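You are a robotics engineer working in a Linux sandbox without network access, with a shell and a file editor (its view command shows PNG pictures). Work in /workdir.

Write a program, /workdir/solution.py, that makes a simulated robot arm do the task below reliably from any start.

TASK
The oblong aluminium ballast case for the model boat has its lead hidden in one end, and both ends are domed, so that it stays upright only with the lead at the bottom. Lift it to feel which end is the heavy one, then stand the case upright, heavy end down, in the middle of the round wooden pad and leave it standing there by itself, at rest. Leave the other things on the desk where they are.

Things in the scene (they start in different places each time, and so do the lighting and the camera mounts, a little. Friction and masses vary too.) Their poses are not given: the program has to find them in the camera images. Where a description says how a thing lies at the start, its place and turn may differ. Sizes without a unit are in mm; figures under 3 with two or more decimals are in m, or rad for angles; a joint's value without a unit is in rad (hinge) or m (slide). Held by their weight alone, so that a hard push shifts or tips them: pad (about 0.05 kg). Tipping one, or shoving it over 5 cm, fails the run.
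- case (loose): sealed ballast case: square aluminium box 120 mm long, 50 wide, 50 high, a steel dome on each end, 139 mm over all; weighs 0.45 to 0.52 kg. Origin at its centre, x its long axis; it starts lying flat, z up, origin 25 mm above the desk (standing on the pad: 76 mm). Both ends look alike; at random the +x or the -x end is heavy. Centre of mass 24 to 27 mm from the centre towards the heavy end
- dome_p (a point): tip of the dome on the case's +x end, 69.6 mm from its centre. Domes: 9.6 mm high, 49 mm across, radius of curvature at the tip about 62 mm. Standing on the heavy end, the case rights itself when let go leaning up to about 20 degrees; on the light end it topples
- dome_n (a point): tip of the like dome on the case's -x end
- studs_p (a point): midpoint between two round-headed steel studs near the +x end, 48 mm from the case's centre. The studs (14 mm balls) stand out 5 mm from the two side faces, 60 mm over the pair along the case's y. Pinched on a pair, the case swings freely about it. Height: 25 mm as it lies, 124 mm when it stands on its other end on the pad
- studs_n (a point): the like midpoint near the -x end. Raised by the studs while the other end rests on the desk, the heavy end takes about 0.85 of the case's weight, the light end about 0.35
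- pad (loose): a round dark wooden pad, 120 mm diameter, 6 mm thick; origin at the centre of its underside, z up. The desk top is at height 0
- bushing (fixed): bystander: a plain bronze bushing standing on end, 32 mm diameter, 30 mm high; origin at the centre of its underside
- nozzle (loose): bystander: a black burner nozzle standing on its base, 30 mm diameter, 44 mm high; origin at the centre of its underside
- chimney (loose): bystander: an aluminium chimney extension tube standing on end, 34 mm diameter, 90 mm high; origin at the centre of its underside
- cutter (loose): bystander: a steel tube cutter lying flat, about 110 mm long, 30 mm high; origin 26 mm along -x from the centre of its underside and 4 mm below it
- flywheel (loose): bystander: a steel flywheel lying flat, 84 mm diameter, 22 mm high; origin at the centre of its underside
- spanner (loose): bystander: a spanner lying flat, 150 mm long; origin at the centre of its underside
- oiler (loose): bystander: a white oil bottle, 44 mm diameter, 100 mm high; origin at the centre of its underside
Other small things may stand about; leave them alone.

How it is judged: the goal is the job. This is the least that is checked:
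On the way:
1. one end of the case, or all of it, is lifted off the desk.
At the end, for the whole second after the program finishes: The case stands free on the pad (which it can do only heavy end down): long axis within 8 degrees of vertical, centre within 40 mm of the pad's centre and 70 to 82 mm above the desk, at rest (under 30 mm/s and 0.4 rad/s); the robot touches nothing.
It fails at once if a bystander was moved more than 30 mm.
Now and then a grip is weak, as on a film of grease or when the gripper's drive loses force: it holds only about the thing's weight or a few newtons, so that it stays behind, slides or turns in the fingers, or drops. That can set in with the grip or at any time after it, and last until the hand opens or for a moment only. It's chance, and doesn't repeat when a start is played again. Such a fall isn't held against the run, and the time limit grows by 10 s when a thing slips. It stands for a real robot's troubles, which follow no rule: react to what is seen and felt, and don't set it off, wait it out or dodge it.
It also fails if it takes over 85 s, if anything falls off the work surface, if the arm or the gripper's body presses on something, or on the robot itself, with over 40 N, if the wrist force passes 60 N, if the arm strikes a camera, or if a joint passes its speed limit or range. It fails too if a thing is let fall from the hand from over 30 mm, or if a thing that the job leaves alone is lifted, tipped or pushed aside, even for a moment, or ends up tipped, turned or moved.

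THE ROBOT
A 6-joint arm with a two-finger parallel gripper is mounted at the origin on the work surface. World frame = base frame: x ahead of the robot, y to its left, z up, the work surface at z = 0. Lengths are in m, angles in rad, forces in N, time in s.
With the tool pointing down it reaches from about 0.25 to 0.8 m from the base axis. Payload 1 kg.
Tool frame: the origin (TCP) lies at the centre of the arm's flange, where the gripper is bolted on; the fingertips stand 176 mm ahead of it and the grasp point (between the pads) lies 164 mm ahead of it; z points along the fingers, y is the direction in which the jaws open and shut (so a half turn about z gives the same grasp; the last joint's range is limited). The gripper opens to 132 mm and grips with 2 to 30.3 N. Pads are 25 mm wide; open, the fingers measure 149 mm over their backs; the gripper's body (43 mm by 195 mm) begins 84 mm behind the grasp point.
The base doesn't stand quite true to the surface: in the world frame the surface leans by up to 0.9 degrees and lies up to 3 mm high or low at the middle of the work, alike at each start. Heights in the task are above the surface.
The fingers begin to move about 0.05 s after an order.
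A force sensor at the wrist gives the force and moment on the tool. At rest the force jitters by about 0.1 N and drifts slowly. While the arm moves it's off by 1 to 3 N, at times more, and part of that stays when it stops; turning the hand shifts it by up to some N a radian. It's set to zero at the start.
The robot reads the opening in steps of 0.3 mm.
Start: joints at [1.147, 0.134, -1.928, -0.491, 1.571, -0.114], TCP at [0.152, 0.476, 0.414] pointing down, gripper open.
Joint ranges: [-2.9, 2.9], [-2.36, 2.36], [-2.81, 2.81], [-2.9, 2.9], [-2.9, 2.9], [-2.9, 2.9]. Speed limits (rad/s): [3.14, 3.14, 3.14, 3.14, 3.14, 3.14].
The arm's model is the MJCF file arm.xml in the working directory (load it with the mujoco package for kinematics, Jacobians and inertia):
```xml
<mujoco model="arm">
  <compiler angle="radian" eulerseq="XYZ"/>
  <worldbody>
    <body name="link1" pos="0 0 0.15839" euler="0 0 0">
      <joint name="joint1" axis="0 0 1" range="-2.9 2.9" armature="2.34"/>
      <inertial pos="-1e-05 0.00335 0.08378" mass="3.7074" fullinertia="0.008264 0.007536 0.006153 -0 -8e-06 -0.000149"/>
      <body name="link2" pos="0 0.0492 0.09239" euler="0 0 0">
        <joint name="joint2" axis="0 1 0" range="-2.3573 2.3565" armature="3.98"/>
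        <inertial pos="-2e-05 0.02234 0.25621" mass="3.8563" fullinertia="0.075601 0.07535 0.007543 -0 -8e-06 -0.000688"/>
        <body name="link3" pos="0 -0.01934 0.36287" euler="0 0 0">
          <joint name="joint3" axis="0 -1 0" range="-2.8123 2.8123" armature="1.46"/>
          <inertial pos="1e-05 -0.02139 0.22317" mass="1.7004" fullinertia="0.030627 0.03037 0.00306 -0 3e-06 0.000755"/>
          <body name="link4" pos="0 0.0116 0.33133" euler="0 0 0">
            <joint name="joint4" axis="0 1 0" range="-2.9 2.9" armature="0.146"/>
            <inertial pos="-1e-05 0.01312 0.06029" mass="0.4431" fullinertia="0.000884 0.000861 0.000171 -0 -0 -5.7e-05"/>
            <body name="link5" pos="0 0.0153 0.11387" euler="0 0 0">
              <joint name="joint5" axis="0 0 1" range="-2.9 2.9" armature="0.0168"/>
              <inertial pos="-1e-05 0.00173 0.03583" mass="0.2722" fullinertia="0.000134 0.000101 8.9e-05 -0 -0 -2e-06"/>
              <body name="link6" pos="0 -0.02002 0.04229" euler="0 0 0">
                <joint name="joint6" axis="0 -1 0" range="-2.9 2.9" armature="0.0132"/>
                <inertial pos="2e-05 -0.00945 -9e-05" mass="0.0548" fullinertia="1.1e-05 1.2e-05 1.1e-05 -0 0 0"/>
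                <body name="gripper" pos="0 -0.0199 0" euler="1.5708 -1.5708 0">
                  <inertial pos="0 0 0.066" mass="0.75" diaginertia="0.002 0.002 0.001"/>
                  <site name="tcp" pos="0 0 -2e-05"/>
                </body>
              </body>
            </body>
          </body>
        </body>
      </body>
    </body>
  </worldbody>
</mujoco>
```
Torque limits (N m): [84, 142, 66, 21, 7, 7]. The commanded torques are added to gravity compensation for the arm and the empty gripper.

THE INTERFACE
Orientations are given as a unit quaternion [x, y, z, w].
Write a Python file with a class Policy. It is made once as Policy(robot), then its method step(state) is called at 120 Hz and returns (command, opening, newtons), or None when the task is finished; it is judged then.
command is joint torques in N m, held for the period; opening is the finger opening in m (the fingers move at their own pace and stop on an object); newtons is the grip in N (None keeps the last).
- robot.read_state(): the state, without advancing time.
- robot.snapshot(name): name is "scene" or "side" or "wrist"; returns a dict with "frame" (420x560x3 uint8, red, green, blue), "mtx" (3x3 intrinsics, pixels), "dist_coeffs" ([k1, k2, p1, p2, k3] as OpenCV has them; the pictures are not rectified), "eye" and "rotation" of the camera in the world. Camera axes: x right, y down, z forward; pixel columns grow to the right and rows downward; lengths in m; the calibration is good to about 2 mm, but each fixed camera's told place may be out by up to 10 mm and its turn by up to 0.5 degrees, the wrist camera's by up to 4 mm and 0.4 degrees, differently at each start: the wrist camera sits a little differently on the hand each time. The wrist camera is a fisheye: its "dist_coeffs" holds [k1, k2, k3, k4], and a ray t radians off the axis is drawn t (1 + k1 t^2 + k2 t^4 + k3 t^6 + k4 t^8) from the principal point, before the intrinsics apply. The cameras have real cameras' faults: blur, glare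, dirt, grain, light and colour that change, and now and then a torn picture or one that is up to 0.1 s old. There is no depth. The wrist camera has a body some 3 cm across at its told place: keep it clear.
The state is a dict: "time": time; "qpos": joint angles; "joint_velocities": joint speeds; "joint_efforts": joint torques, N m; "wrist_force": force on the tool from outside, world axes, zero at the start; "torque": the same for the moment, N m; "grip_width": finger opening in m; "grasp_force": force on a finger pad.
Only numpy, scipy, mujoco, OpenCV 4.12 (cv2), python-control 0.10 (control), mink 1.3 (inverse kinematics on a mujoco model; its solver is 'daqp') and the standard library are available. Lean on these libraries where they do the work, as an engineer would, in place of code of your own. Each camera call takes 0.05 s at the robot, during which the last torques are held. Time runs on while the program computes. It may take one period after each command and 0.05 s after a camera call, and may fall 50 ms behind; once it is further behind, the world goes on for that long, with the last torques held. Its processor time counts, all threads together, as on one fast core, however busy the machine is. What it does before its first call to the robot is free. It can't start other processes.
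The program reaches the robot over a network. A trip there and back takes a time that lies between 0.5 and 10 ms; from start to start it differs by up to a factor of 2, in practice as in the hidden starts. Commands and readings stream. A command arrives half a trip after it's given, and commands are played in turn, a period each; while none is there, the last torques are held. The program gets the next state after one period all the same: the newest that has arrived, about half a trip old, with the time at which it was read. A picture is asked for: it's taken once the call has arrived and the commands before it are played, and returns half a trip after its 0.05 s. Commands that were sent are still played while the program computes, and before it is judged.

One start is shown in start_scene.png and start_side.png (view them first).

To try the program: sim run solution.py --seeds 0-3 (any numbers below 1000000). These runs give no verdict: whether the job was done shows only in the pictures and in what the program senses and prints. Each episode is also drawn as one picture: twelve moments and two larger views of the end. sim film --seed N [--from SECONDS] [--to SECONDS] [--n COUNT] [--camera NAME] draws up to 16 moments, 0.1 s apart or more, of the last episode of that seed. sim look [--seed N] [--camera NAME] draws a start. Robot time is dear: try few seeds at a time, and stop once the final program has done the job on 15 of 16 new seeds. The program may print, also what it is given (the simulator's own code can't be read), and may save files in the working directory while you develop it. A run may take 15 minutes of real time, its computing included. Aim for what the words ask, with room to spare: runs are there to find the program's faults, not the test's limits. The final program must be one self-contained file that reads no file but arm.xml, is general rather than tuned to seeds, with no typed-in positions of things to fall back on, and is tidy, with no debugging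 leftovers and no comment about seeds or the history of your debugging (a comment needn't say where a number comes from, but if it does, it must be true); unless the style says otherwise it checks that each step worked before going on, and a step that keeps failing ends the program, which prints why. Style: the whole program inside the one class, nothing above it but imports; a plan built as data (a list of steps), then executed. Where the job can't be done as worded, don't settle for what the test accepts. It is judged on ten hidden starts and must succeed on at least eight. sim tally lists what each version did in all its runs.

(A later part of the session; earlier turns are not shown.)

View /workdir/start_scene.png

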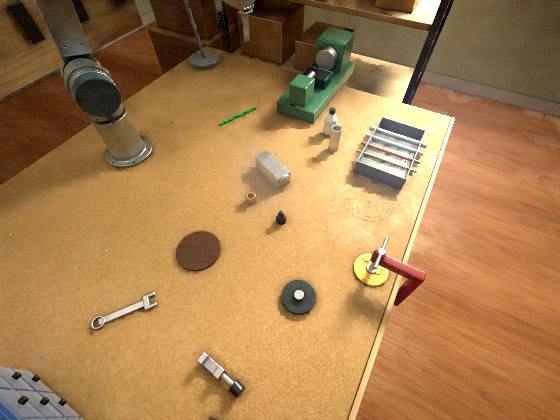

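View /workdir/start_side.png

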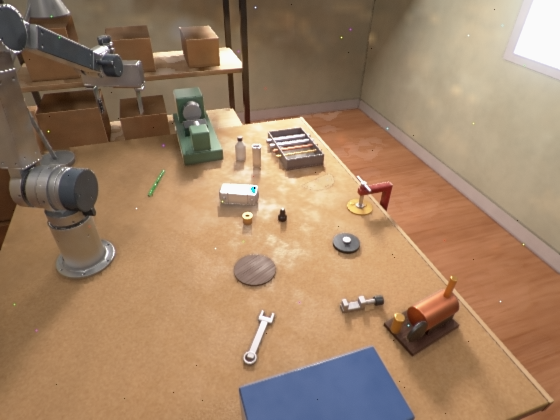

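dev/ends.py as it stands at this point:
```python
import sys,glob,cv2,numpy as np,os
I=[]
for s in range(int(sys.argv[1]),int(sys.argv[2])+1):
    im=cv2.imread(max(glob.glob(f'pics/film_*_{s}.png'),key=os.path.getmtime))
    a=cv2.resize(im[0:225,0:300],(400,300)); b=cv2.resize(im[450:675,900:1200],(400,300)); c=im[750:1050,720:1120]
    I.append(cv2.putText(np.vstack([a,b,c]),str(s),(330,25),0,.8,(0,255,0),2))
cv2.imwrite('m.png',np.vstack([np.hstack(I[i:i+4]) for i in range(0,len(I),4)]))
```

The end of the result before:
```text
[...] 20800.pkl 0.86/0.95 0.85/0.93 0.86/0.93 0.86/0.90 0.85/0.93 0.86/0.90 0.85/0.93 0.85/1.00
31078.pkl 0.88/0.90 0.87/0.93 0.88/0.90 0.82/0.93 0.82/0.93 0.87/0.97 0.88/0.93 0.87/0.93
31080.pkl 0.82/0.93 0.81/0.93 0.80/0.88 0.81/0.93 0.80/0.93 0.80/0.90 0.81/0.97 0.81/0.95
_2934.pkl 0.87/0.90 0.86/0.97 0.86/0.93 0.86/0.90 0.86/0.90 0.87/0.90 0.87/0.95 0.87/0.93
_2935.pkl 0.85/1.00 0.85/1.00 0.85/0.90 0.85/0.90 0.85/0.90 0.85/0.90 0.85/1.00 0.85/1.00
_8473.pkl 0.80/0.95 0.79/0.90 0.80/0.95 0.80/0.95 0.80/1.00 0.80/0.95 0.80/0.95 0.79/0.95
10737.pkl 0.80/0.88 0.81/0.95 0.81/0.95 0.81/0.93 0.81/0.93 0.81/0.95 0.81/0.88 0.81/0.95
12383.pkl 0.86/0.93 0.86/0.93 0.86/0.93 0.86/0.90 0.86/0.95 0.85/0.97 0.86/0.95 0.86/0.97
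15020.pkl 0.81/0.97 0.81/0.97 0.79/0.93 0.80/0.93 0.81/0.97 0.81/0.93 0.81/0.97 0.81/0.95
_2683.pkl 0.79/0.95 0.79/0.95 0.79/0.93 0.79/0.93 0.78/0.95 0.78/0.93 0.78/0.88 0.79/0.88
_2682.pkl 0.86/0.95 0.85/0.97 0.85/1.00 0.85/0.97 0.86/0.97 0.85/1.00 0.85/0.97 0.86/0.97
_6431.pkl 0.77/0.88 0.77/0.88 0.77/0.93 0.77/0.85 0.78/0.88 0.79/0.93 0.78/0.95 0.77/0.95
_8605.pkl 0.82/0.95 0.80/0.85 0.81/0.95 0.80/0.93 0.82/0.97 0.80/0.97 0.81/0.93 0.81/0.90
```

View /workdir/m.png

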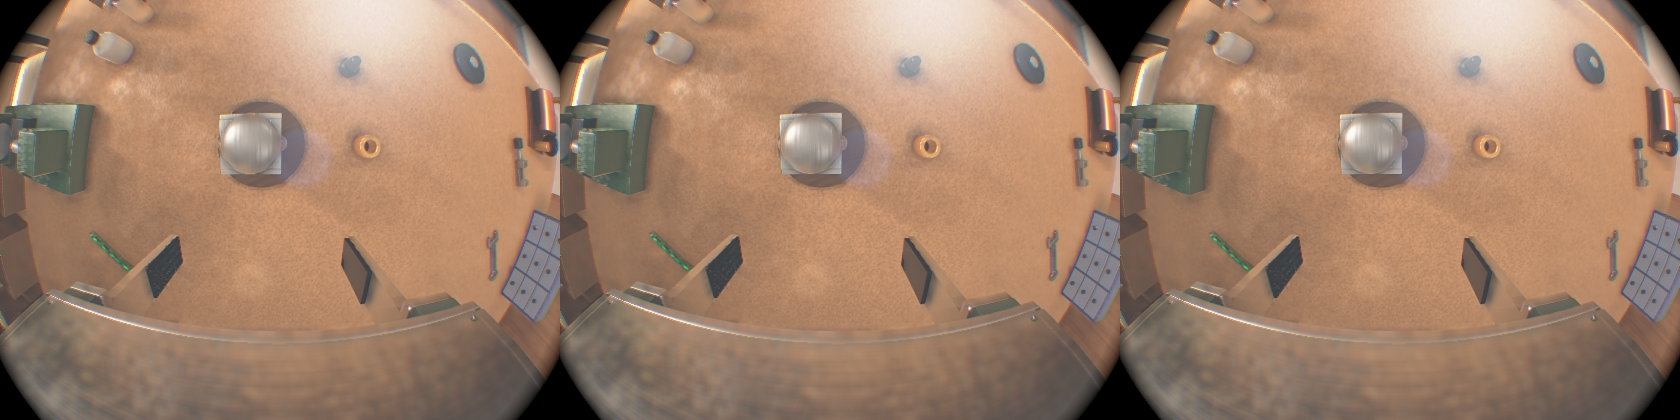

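```bash
cd /workdir && sed -n 60,345p solution.py; awk 'length>120{print FILENAME": "FNR}' solution.py; grep -n "print\|seed" solution.py; md5sum solution.py; sim run solution.py --seeds 400-407 | grep -v drawn; python dev/ends.py 400 407
```

View /workdir/m.png

```text
        self.trial = mink.Configuration(self.model)
        self.hand_task = mink.FrameTask("tcp", "site", 1.0, 1.0)
        self.limits = [mink.ConfigurationLimit(self.model, min_distance_from_limits=0.03)]

        self.robot = robot
        self.state = robot.read_state()
        self.reference.update(np.array(self.state["qpos"]))
        self.reference_speed = np.zeros(6)
        self.integral = np.zeros(6)
        self.pose = self.hand_pose()
        self.opening, self.grip = self.WIDE, self.GRIP
        self.forces = []  # history of the vertical wrist force
        self.unloaded = 0.0  # what it reads with the hand empty

        self.camera_shift = np.zeros(2)  # error of the wrist camera's told place, along the tool's x and y
        self.pad = None  # x, y
        self.clutter = None  # where the other things are
        self.desk = 0.0  # height of the desk
        self.case = None  # x, y, yaw
        self.posture = "lying"  # or "rolled" (lying on its studs), "standing" or "placed"
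        self.foot = None  # where the heavy end was last known to be
        self.end = -1  # the end to be pinched, as a sign along the case's yaw
        self.shares = {}  # the share of the weight felt at each end
        self.hang = self.PINCH_Z + self.STUD_RISE  # from the grasp point down to the upright case's foot
        self.pinch_z = None
        self.mishaps = 0
        self.doubts = []  # outline and place of each match that a close look did not bear out

        def when(*postures):
            return lambda: self.posture in postures

        def always():
            return True

        def wrong_end():
            return self.posture == "lying" and not self.light_in_hand()

        to_be_moved = when("lying", "rolled", "standing")

        # Each step: name, action, when it is needed, and where to resume if it fails.
        self.plan = [
            ("survey", self.survey, always, "survey"),
            ("measure", self.measure, always, "survey"),
            ("feel the height", self.feel_height, always, "survey"),
            ("find again", self.find_again, lambda: self.mishaps > 0, "find again"),
            ("pinch an end", self.pinch_end, when("lying"), "find again"),
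            ("weigh", self.weigh, when("lying"), "find again"),
            ("change ends", self.change_ends, wrong_end, "find again"),
            ("change back", self.change_ends, wrong_end, "find again"),
            ("raise", self.raise_upright, when("lying"), "find again"),
            ("turn upright", self.turn_upright, when("rolled"), "find again"),
            ("pinch the top", self.pinch_top, when("standing"), "find again"),
            ("lift", self.lift, to_be_moved, "find again"),
            ("carry", self.carry, to_be_moved, "find again"),
            ("set down", self.set_down, to_be_moved, "find again"),
            ("check", self.check, always, "find again"),
        ]
        self.runner = self.execute()

    def step(self, state):
        self.state = state
        self.forces.append(state["wrist_force"][2])
        try:
            next(self.runner)
        except StopIteration:
            return None
        return self.servo(), self.opening, self.grip

    def execute(self):
        """Runs the plan. After a failed step the hand is freed and the plan resumes further back."""
        names = [name for name, *_ in self.plan]
        failures = dict.fromkeys(names, 0)
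        index = 0
        yield from self.wait(0.1)
        while index < len(self.plan):
            name, action, needed, resume = self.plan[index]
            index += 1
            if not needed():
                continue
            try:
                yield from action()
            except self.Failed as why:
                failures[name] += 1
                self.mishaps += resume == "find again"
                self.report(f"step '{name}' failed: {why}")
                yield from self.back_off()
                if failures[name] >= self.TRIES:
                    self.report(f"giving up: step '{name}' failed {self.TRIES} times")
                    return
                index = names.index(resume)
        self.report("done")

    def report(self, text):
        print(f"{self.state['time']:5.1f} s: {text}")

    def require(self, condition, why):
        if not condition:
            raise self.Failed(why)

    # ---------------------------------------------------------------- steps

    def survey(self):
        """Finds the case and the pad in all three cameras, and takes a close look at the pad."""
        views = [(yield from self.picture("scene")), (yield from self.picture("side"))]
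        yield from self.move(**self.OVERLOOK, speed=0.4)
        yield from self.wait(0.25)
        views.append((yield from self.picture("wrist")))
        case_score, self.case = yield from self.search(views, "lying", self.AREA, self.doubts)
        pad_score, pad = yield from self.search(views, "pad", self.AREA, self.doubts)
        self.require(case_score > 0.25, "the case is not to be seen")
        self.require(pad_score > 0.25, "the pad is not to be seen")
        self.clutter = self.map_clutter(views[0], views[2], pad)
        yield from self.look(pad, 0.0)
        self.pad = (yield from self.locate("pad", pad))[:2]

    def measure(self):
        """Measures the case with the hand turned two ways, which shows up the error in the camera's place."""
        yaw = self.facing_out(self.case)
        other = yaw - np.copysign(2.2, yaw - self.bearing(self.case))
        yield from self.look(self.case, other)
        first = yield from self.locate("lying", self.case)
        yield from self.look(self.case, yaw)
        second = yield from self.locate("lying", self.case)
        shift = np.linalg.solve(self.turn(other) - self.turn(yaw), (second - first)[:2])
        self.require(np.linalg.norm(shift) < 0.01, "two looks at the case disagree")
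        self.camera_shift = shift
        self.case = np.r_[second[:2] + self.turn(yaw) @ shift, self.facing_out(second)]
        self.pad = self.pad + shift

    def feel_height(self):
        """Touches the top of the case with the fingertips to learn how high the desk lies."""
        on_top = 2 * self.HALF_WIDTH + self.GRASP_TO_TIP
        self.opening = 0.02
        yield from self.move(xy=self.case[:2] + self.end * 0.03 * self.axis())
        yield from self.descend(on_top + 0.013)
        self.require((yield from self.feel_down(0.026)), "the case is not where it was seen")
        self.desk = self.pose[2] - on_top
        yield from self.move(z=self.HOVER_Z)

    def find_again(self):
        """Looks for the case after a mishap: it may stand close to where it was lost, or lie further off."""
        yield from self.look(self.case, self.pose[3])
        views = [(yield from self.picture("wrist"))]
        found = []
        for posture, reach in (("lying", 0.14), ("standing", 0.06)):
            area = self.around(self.case, reach + 0.02 * self.mishaps)
            score, place = yield from self.search(views, posture, area, self.doubts)
            found.append((score, posture, place))
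        score, posture, place = max(found, key=lambda option: option[0])
        self.require(score > 0.35, "the case is not to be seen")
        self.report(f"the case seems to be {posture} at {place[:2].round(3)}")
        self.posture, self.shares = posture, {}
        if posture == "lying":
            yield from self.look(place, self.facing_out(place))
            place = yield from self.locate("lying", place)
            self.case = np.r_[place[:2], self.facing_out(place)]
            if self.foot is not None:
                self.end = -1 if (self.foot - place[:2]) @ self.axis() > 0 else 1
        else:
            yield from self.look(place, self.pose[3])
            self.case, sway = yield from self.watch_rocking(place)
            if np.linalg.norm(self.case[:2] - self.pad) < 0.012 and sway < 0.006:
                self.posture = "placed"

    def pinch_end(self):
        """Straddles one end of the lying case and pinches the studs."""
        xy = self.case[:2] + self.end * self.STUD_OFFSET * self.axis()
        self.opening = self.straddle()
        yield from self.move(xy=xy, yaw=self.case[2])
        yield from self.descend(self.desk + self.PINCH_Z)
        yield from self.close()
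        self.hang = self.PINCH_Z + self.STUD_RISE
        if not self.on_studs():
            self.require(self.holding() and self.foot is not None, "the jaws missed the studs")
            self.report("the case has rolled onto its studs")
            self.posture = "rolled"

    def weigh(self):
        """Feels the load on the pinched end after going up and after going down, so that friction cancels.

        Both heights exceed what the studs can slide on the pads, so a slip cannot rest the end on the desk unnoticed.
        """
        loads = []
        for height in (0.026, 0.020):
            yield from self.move(z=self.pinch_z + height, speed=0.06)
            yield from self.wait(0.45)
            loads.append(self.load(0.3))
        self.require(self.on_studs(), "the studs slipped out")
        share = np.mean(loads) / self.WEIGHT
        self.report(f"this end takes {share:.2f} of the weight")
        self.require(0.12 < share < 1.2, "the load fits neither end")
        self.require(np.ptp(loads) < 0.35 * self.WEIGHT, "the two readings disagree")
        self.shares[self.end] = share
        heavy_end = -self.end if self.light_in_hand() else self.end
        self.foot = self.case[:2] + heavy_end * self.HALF_LENGTH * self.axis()

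    def change_ends(self):
        """Lays this end down, then pinches and weighs the other one."""
        yield from self.move(z=self.pinch_z, speed=0.03, stop=lambda: self.load(0.04) < -1)
        yield from self.release(self.straddle())
        yield from self.move(z=self.HOVER_Z)
        self.end = -self.end
        yield from self.pinch_end()
        yield from self.weigh()

    def raise_upright(self):
        """Raises the light end on a quarter ellipse, which keeps the case within the patch it lay on."""
        self.require(self.light_in_hand(), "neither end feels light")
        start = self.pose
        ahead = -self.end * 0.075 * self.axis()
        rise = self.pinch_z + self.STUD_RISE + 0.003 - start[2]

        def path(s):
            return start + [*(ahead * (1 - np.cos(s * np.pi / 2))), rise * np.sin(s * np.pi / 2), 0, 0]

        kept = yield from self.follow(path, 2.8, lambda: not self.on_studs())
        if not kept:  # if the jaws have caught the box, lay it down again the way it came
            reached = np.arcsin(min((self.pose[2] - start[2]) / rise, 1.0)) * 2 / np.pi
            yield from self.wait(0.3)
            yield from self.follow(lambda s: path(reached * (1 - s)), 0.5 + 2 * reached,
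                                   lambda: self.empty() or self.load(0.04) < -8)
        self.require(kept, "the studs slipped out")

    def turn_upright(self):
        """Without studs to swing on: grips the middle with the hand leaning one way, and leans it the other."""
        lean = self.end * np.pi / 4
        yield from self.release(self.LOOSE)
        yield from self.move(z=self.HOVER_Z)
        yield from self.move(xy=self.case[:2], pitch=lean)
        yield from self.descend(self.desk + self.HALF_WIDTH + 0.005)
        yield from self.close()
        self.require(self.holding(), "the jaws closed on nothing")
        self.hang = self.HALF_LENGTH + self.DOME
        kept = yield from self.move(z=self.desk + self.hang + self.CARRY_Z, speed=0.12, stop=self.empty)
        self.require(kept, "the case stayed behind")
        across = self.nearest(self.bearing(self.pose) + np.pi / 2, self.pose[3], np.pi)
        kept = yield from self.move(yaw=across, pitch=-lean, stop=self.empty)
        self.require(kept, "the case fell")
        yield from self.wait(0.3)
        self.unloaded += self.WEIGHT - self.load(0.2)  # leaning the hand shifts the force reading

    def pinch_top(self):
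        """Takes the standing case at the height of its upper studs."""
        self.hang = self.PINCH_Z + self.STUD_RISE
        self.opening = self.WIDE
        yield from self.move(xy=self.case[:2], yaw=self.case[2])
        yield from self.descend(self.desk + self.floor() + self.hang)
        yield from self.close()
        self.require(self.holding(), "the jaws closed on nothing")

    def lift(self):
        kept = yield from self.move(z=self.desk + self.hang + self.CARRY_Z, speed=0.07, stop=self.dropped)
        yield from self.wait(0.3)
        self.require(kept and self.holding() and self.load(0.2) > 0.6 * self.WEIGHT, "the case stayed behind")

    def carry(self):
        """Carries the case round the other things, and so slowly that it should stay upright if it falls."""
        start = self.pose
        route, length = self.choose_route(start[:2], self.pad)
        twist = start[3] - self.bearing(self.pad)
        unwind = np.clip(twist, -2.4, 2.4) - twist  # keeps the last joint within its range

        def path(s):
            return np.r_[route(s), start[2], start[3] + s * unwind, start[4]]

        kept = yield from self.follow(path, 1.2 + length / 0.1, self.dropped, ramp=0.6)
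        self.require(kept, "the case fell")

    def set_down(self):
        """Feels for the pad, eases the grip just above it so that the case settles plumb, and lets go."""
        depth = self.CARRY_Z + 0.012
        lowest = self.pose[2] - depth
        self.require((yield from self.feel_down(depth, 0.025)), "the pad is not where it should be")
        yield from self.move(z=self.pose[2] + 0.002)
        self.require(self.holding(), "the case fell")
        for grip in np.geomspace(self.GRIP, self.LIGHT_GRIP, round(1.5 / self.DT)):
            self.grip = grip
            yield
        yield from self.wait(0.3)
        if self.load(0.2) > 0.75 * self.WEIGHT:
            landed = yield from self.feel_down(self.pose[2] - lowest, acceleration=0.006)
            self.require(landed, "the pad is not where it should be")
        yield from self.release(self.WIDE)
        yield from self.move(z=self.LOOK_Z, speed=0.1)

    def check(self):
153:        print(f"{self.state['time']:5.1f} s: {text}")
83aae0663373f899786bb8bfacd4b038  solution.py
seed 400: ran (46.5 s)
  peaks (forces smoothed over 0.04 s; joint_speed as a share of its limit): {'wrist_N': 8.67, 'joint_speed': 0.7}
  printed:
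     18.4 s: this end takes 0.91 of the weight
     25.4 s: this end takes 0.29 of the weight
     43.8 s: the top is 6.3 mm off the pad's middle and sways by 3.5 mm
     45.2 s: the top is 6.6 mm off the pad's middle and sways by 2.5 mm
     45.2 s: done
seed 401: ran (44.8 s)
  peaks (forces smoothed over 0.04 s; joint_speed as a share of its limit): {'wrist_N': 5.43, 'joint_speed': 0.69}
  printed:
     17.9 s: this end takes 0.89 of the weight
     24.9 s: this end takes 0.34 of the weight
     43.5 s: the top is 5.3 mm off the pad's middle and sways by 2.0 mm
     43.5 s: done
seed 402: ran (37.85 s)
  peaks (forces smoothed over 0.04 s; joint_speed as a share of its limit): {'wrist_N': 5.63, 'joint_speed': 0.7}
  printed:
     17.9 s: this end takes 0.34 of the weight
     36.5 s: the top is 4.7 mm off the pad's middle and sways by 2.3 mm
     36.5 s: done
seed 403: ran (38.76 s)
  peaks (forces smoothed over 0.04 s; joint_speed as a share of its limit): {'wrist_N': 7.21, 'joint_speed': 0.7}
  printed:
     17.8 s: this end takes 0.33 of the weight
     36.1 s: the top is 5.8 mm off the pad's middle and sways by 3.3 mm
     37.5 s: the top is 6.2 mm off the pad's middle and sways by 2.1 mm
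     37.5 s: done
seed 404: ran (47.33 s)
  peaks (forces smoothed over 0.04 s; joint_speed as a share of its limit): {'wrist_N': 5.08, 'joint_speed': 0.7}
  printed:
     18.2 s: this end takes 0.81 of the weight
     25.2 s: this end takes 0.31 of the weight
     46.0 s: the top is 4.4 mm off the pad's middle and sways by 1.8 mm
     46.0 s: done
seed 405: ran (37.26 s)
  peaks (forces smoothed over 0.04 s; joint_speed as a share of its limit): {'wrist_N': 5.1, 'joint_speed': 0.68}
  printed:
     17.8 s: this end takes 0.31 of the weight
     36.0 s: the top is 4.8 mm off the pad's middle and sways by 0.6 mm
     36.0 s: done
seed 406: ran (43.45 s)
  peaks (forces smoothed over 0.04 s; joint_speed as a share of its limit): {'wrist_N': 4.89, 'joint_speed': 0.67}
  printed:
     17.4 s: this end takes 0.81 of the weight
     24.4 s: this end takes 0.38 of the weight
     42.1 s: the top is 4.1 mm off the pad's middle and sways by 1.5 mm
     42.1 s: done
seed 407: ran (37.26 s)
  peaks (forces smoothed over 0.04 s; joint_speed as a share of its limit): {'wrist_N': 5.85, 'joint_speed': 0.84}
  printed:
     17.6 s: this end takes 0.35 of the weight
     36.0 s: the top is 4.8 mm off the pad's middle and sways by 2.8 mm
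     36.0 s: done
8 run
```

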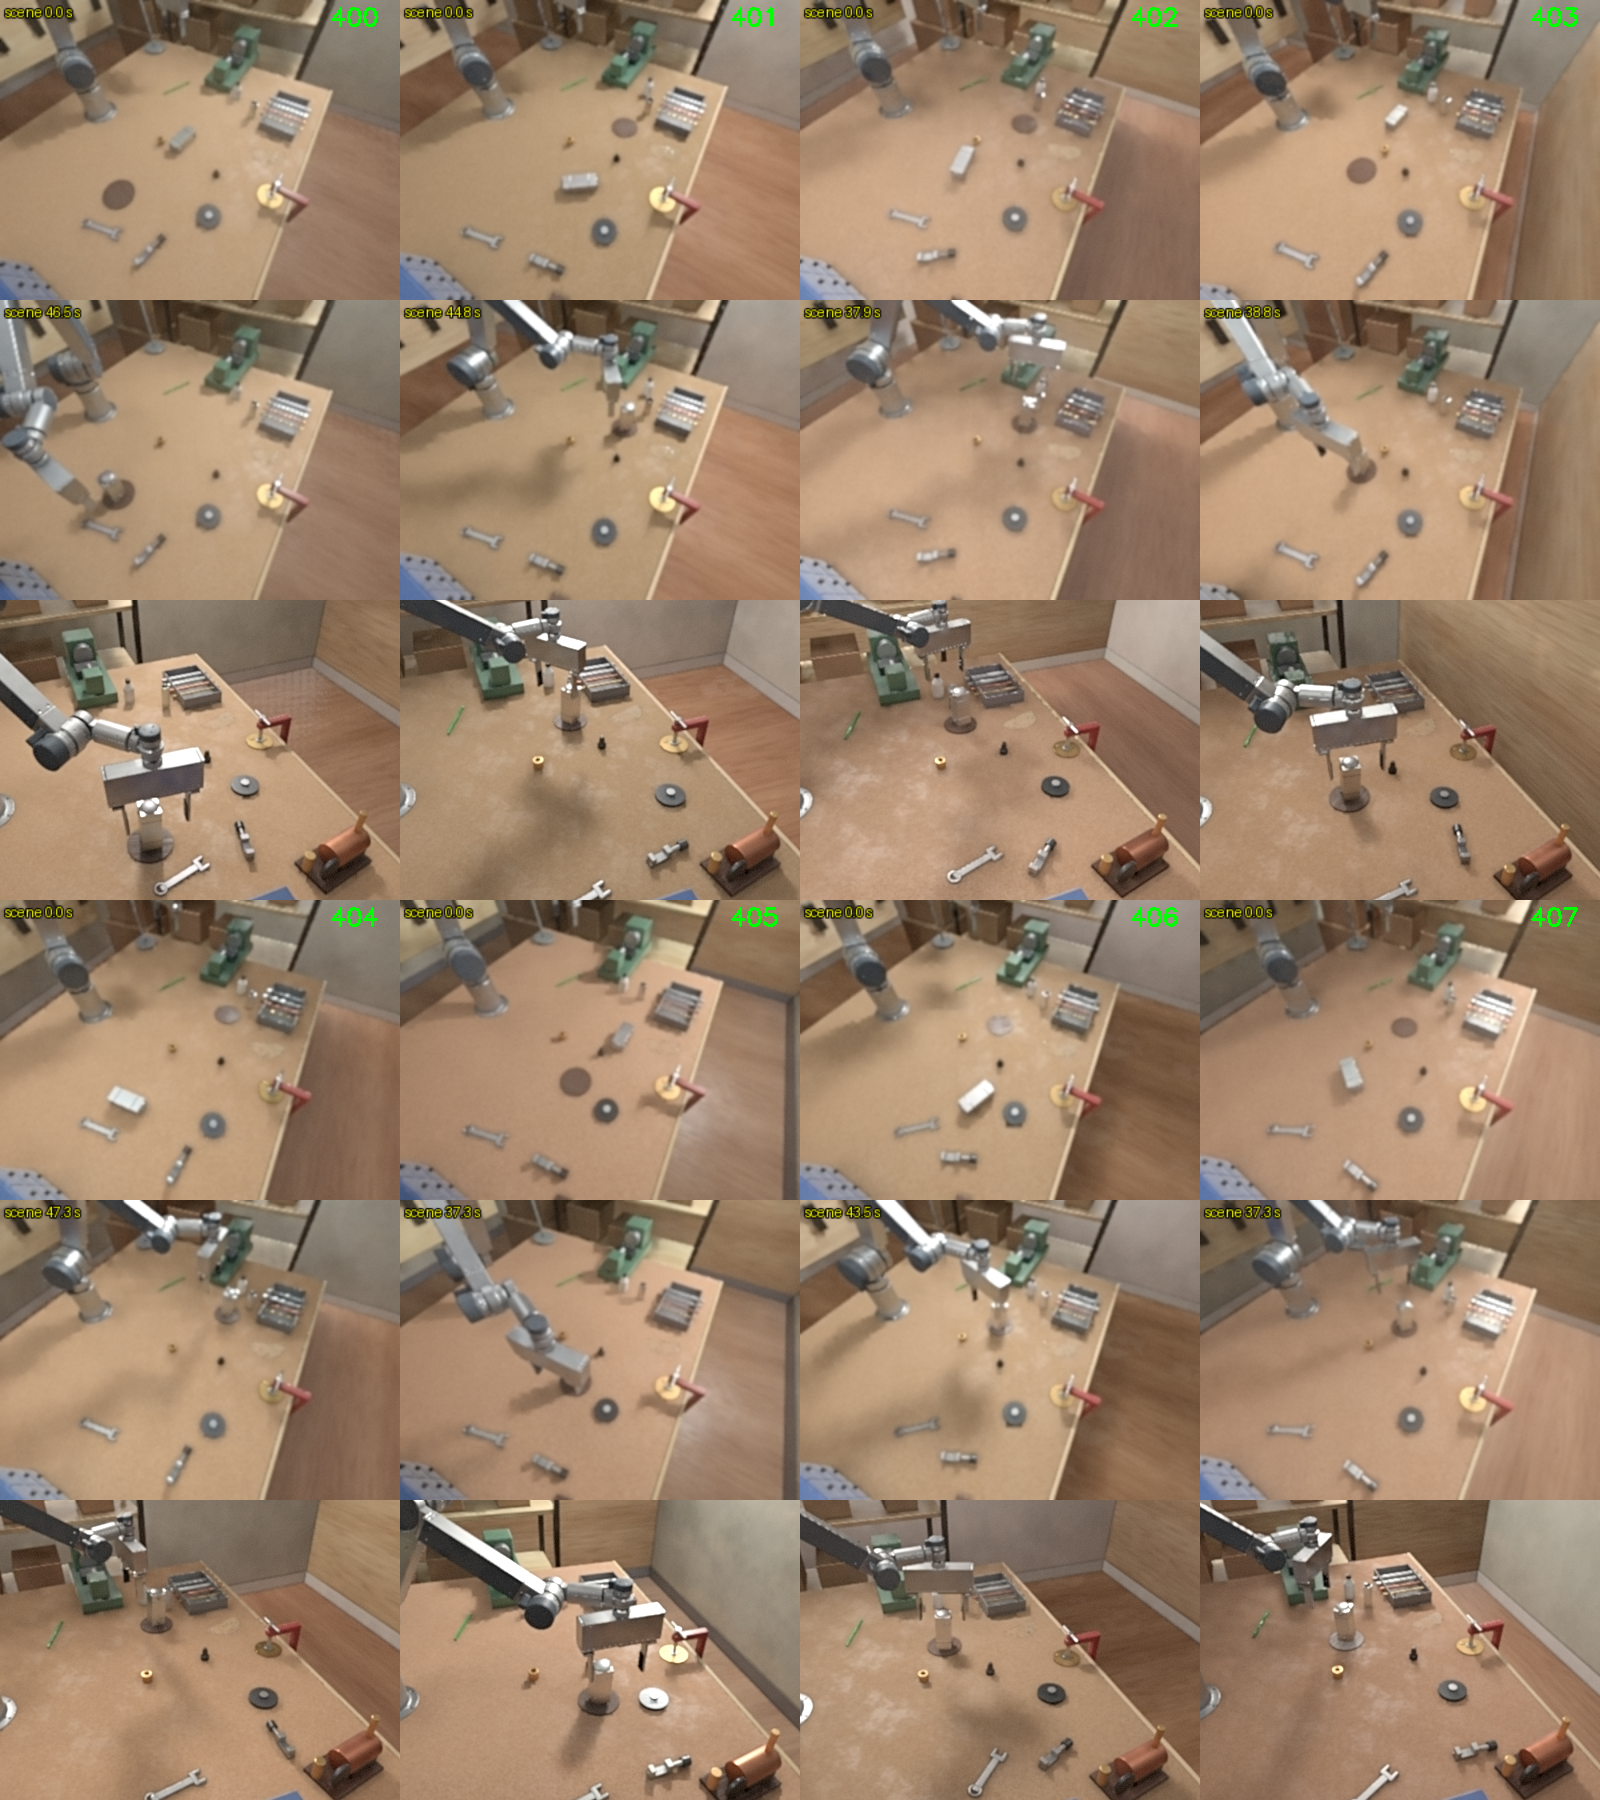

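```bash
cd /workdir && sed -i 's/self.camera_shift = shift$/self.camera_shift += shift/' solution.py && grep -n "camera_shift" solution.py; sim run solution.py --seeds 500-507 | grep -v drawn; python dev/ends.py 500 507
```

View /workdir/m.png

```text
74:        self.camera_shift = np.zeros(2)  # error of the wrist camera's told place, along the tool's x and y
185:        self.camera_shift += shift
496:            view["eye"][:2] += self.turn(self.pose[3]) @ self.camera_shift
seed 500: ran (56.86 s)
  peaks (forces smoothed over 0.04 s; joint_speed as a share of its limit): {'wrist_N': 5.22, 'joint_speed': 0.67}
  printed:
     18.2 s: step 'weigh' failed: the studs slipped out
     21.5 s: the case seems to be lying at [0.562 0.328]
     28.1 s: this end takes 0.86 of the weight
     35.2 s: this end takes 0.26 of the weight
     54.3 s: the top is 4.2 mm off the pad's middle and sways by 3.0 mm
     55.6 s: the top is 4.7 mm off the pad's middle and sways by 2.5 mm
     55.6 s: done
seed 501: ran (46.29 s)
  peaks (forces smoothed over 0.04 s; joint_speed as a share of its limit): {'wrist_N': 5.29, 'joint_speed': 0.69}
  printed:
     18.5 s: this end takes 0.87 of the weight
     25.5 s: this end takes 0.33 of the weight
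     45.0 s: the top is 5.8 mm off the pad's middle and sways by 2.8 mm
     45.0 s: done
seed 502: ran (55.68 s)
  peaks (forces smoothed over 0.04 s; joint_speed as a share of its limit): {'wrist_N': 8.08, 'joint_speed': 0.65}
  printed:
     18.7 s: step 'weigh' failed: the studs slipped out
     21.6 s: the case seems to be lying at [0.615 0.222]
     28.3 s: this end takes 0.92 of the weight
     35.3 s: this end takes 0.24 of the weight
     54.4 s: the top is 5.7 mm off the pad's middle and sways by 2.4 mm
     54.4 s: done
seed 503: ran (40.73 s)
  peaks (forces smoothed over 0.04 s; joint_speed as a share of its limit): {'wrist_N': 6.09, 'joint_speed': 0.67}
  printed:
     18.7 s: this end takes 0.43 of the weight
     39.4 s: the top is 4.7 mm off the pad's middle and sways by 2.7 mm
     39.4 s: done
seed 504: ran (39.48 s)
  peaks (forces smoothed over 0.04 s; joint_speed as a share of its limit): {'wrist_N': 6.82, 'joint_speed': 0.63}
  printed:
     19.2 s: this end takes 0.36 of the weight
     38.2 s: the top is 2.0 mm off the pad's middle and sways by 1.2 mm
     38.2 s: done
seed 505: ran (37.53 s)
  peaks (forces smoothed over 0.04 s; joint_speed as a share of its limit): {'wrist_N': 5.4, 'joint_speed': 0.68}
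  printed:
     17.9 s: this end takes 0.33 of the weight
     36.2 s: the top is 4.2 mm off the pad's middle and sways by 2.6 mm
     36.2 s: done
seed 506: ran (16.77 s)
  peaks (forces smoothed over 0.04 s; joint_speed as a share of its limit): {'wrist_N': 1.31, 'joint_speed': 0.5}
  printed:
      4.0 s: step 'survey' failed: the 'pad' outline does not fit the pictures
      7.5 s: step 'survey' failed: the 'pad' outline does not fit the pictures
     10.9 s: step 'survey' failed: the 'pad' outline does not fit the pictures
     15.1 s: step 'survey' failed: the 'pad' outline does not fit the pictures
     15.5 s: giving up: step 'survey' failed 4 times
seed 507: ran (45.38 s)
  peaks (forces smoothed over 0.04 s; joint_speed as a share of its limit): {'wrist_N': 8.19, 'joint_speed': 0.69}
  printed:
     17.8 s: this end takes 0.87 of the weight
     24.4 s: this end takes 0.33 of the weight
     42.7 s: the top is 6.3 mm off the pad's middle and sways by 3.5 mm
     44.1 s: the top is 6.5 mm off the pad's middle and sways by 2.2 mm
     44.1 s: done
8 run
```

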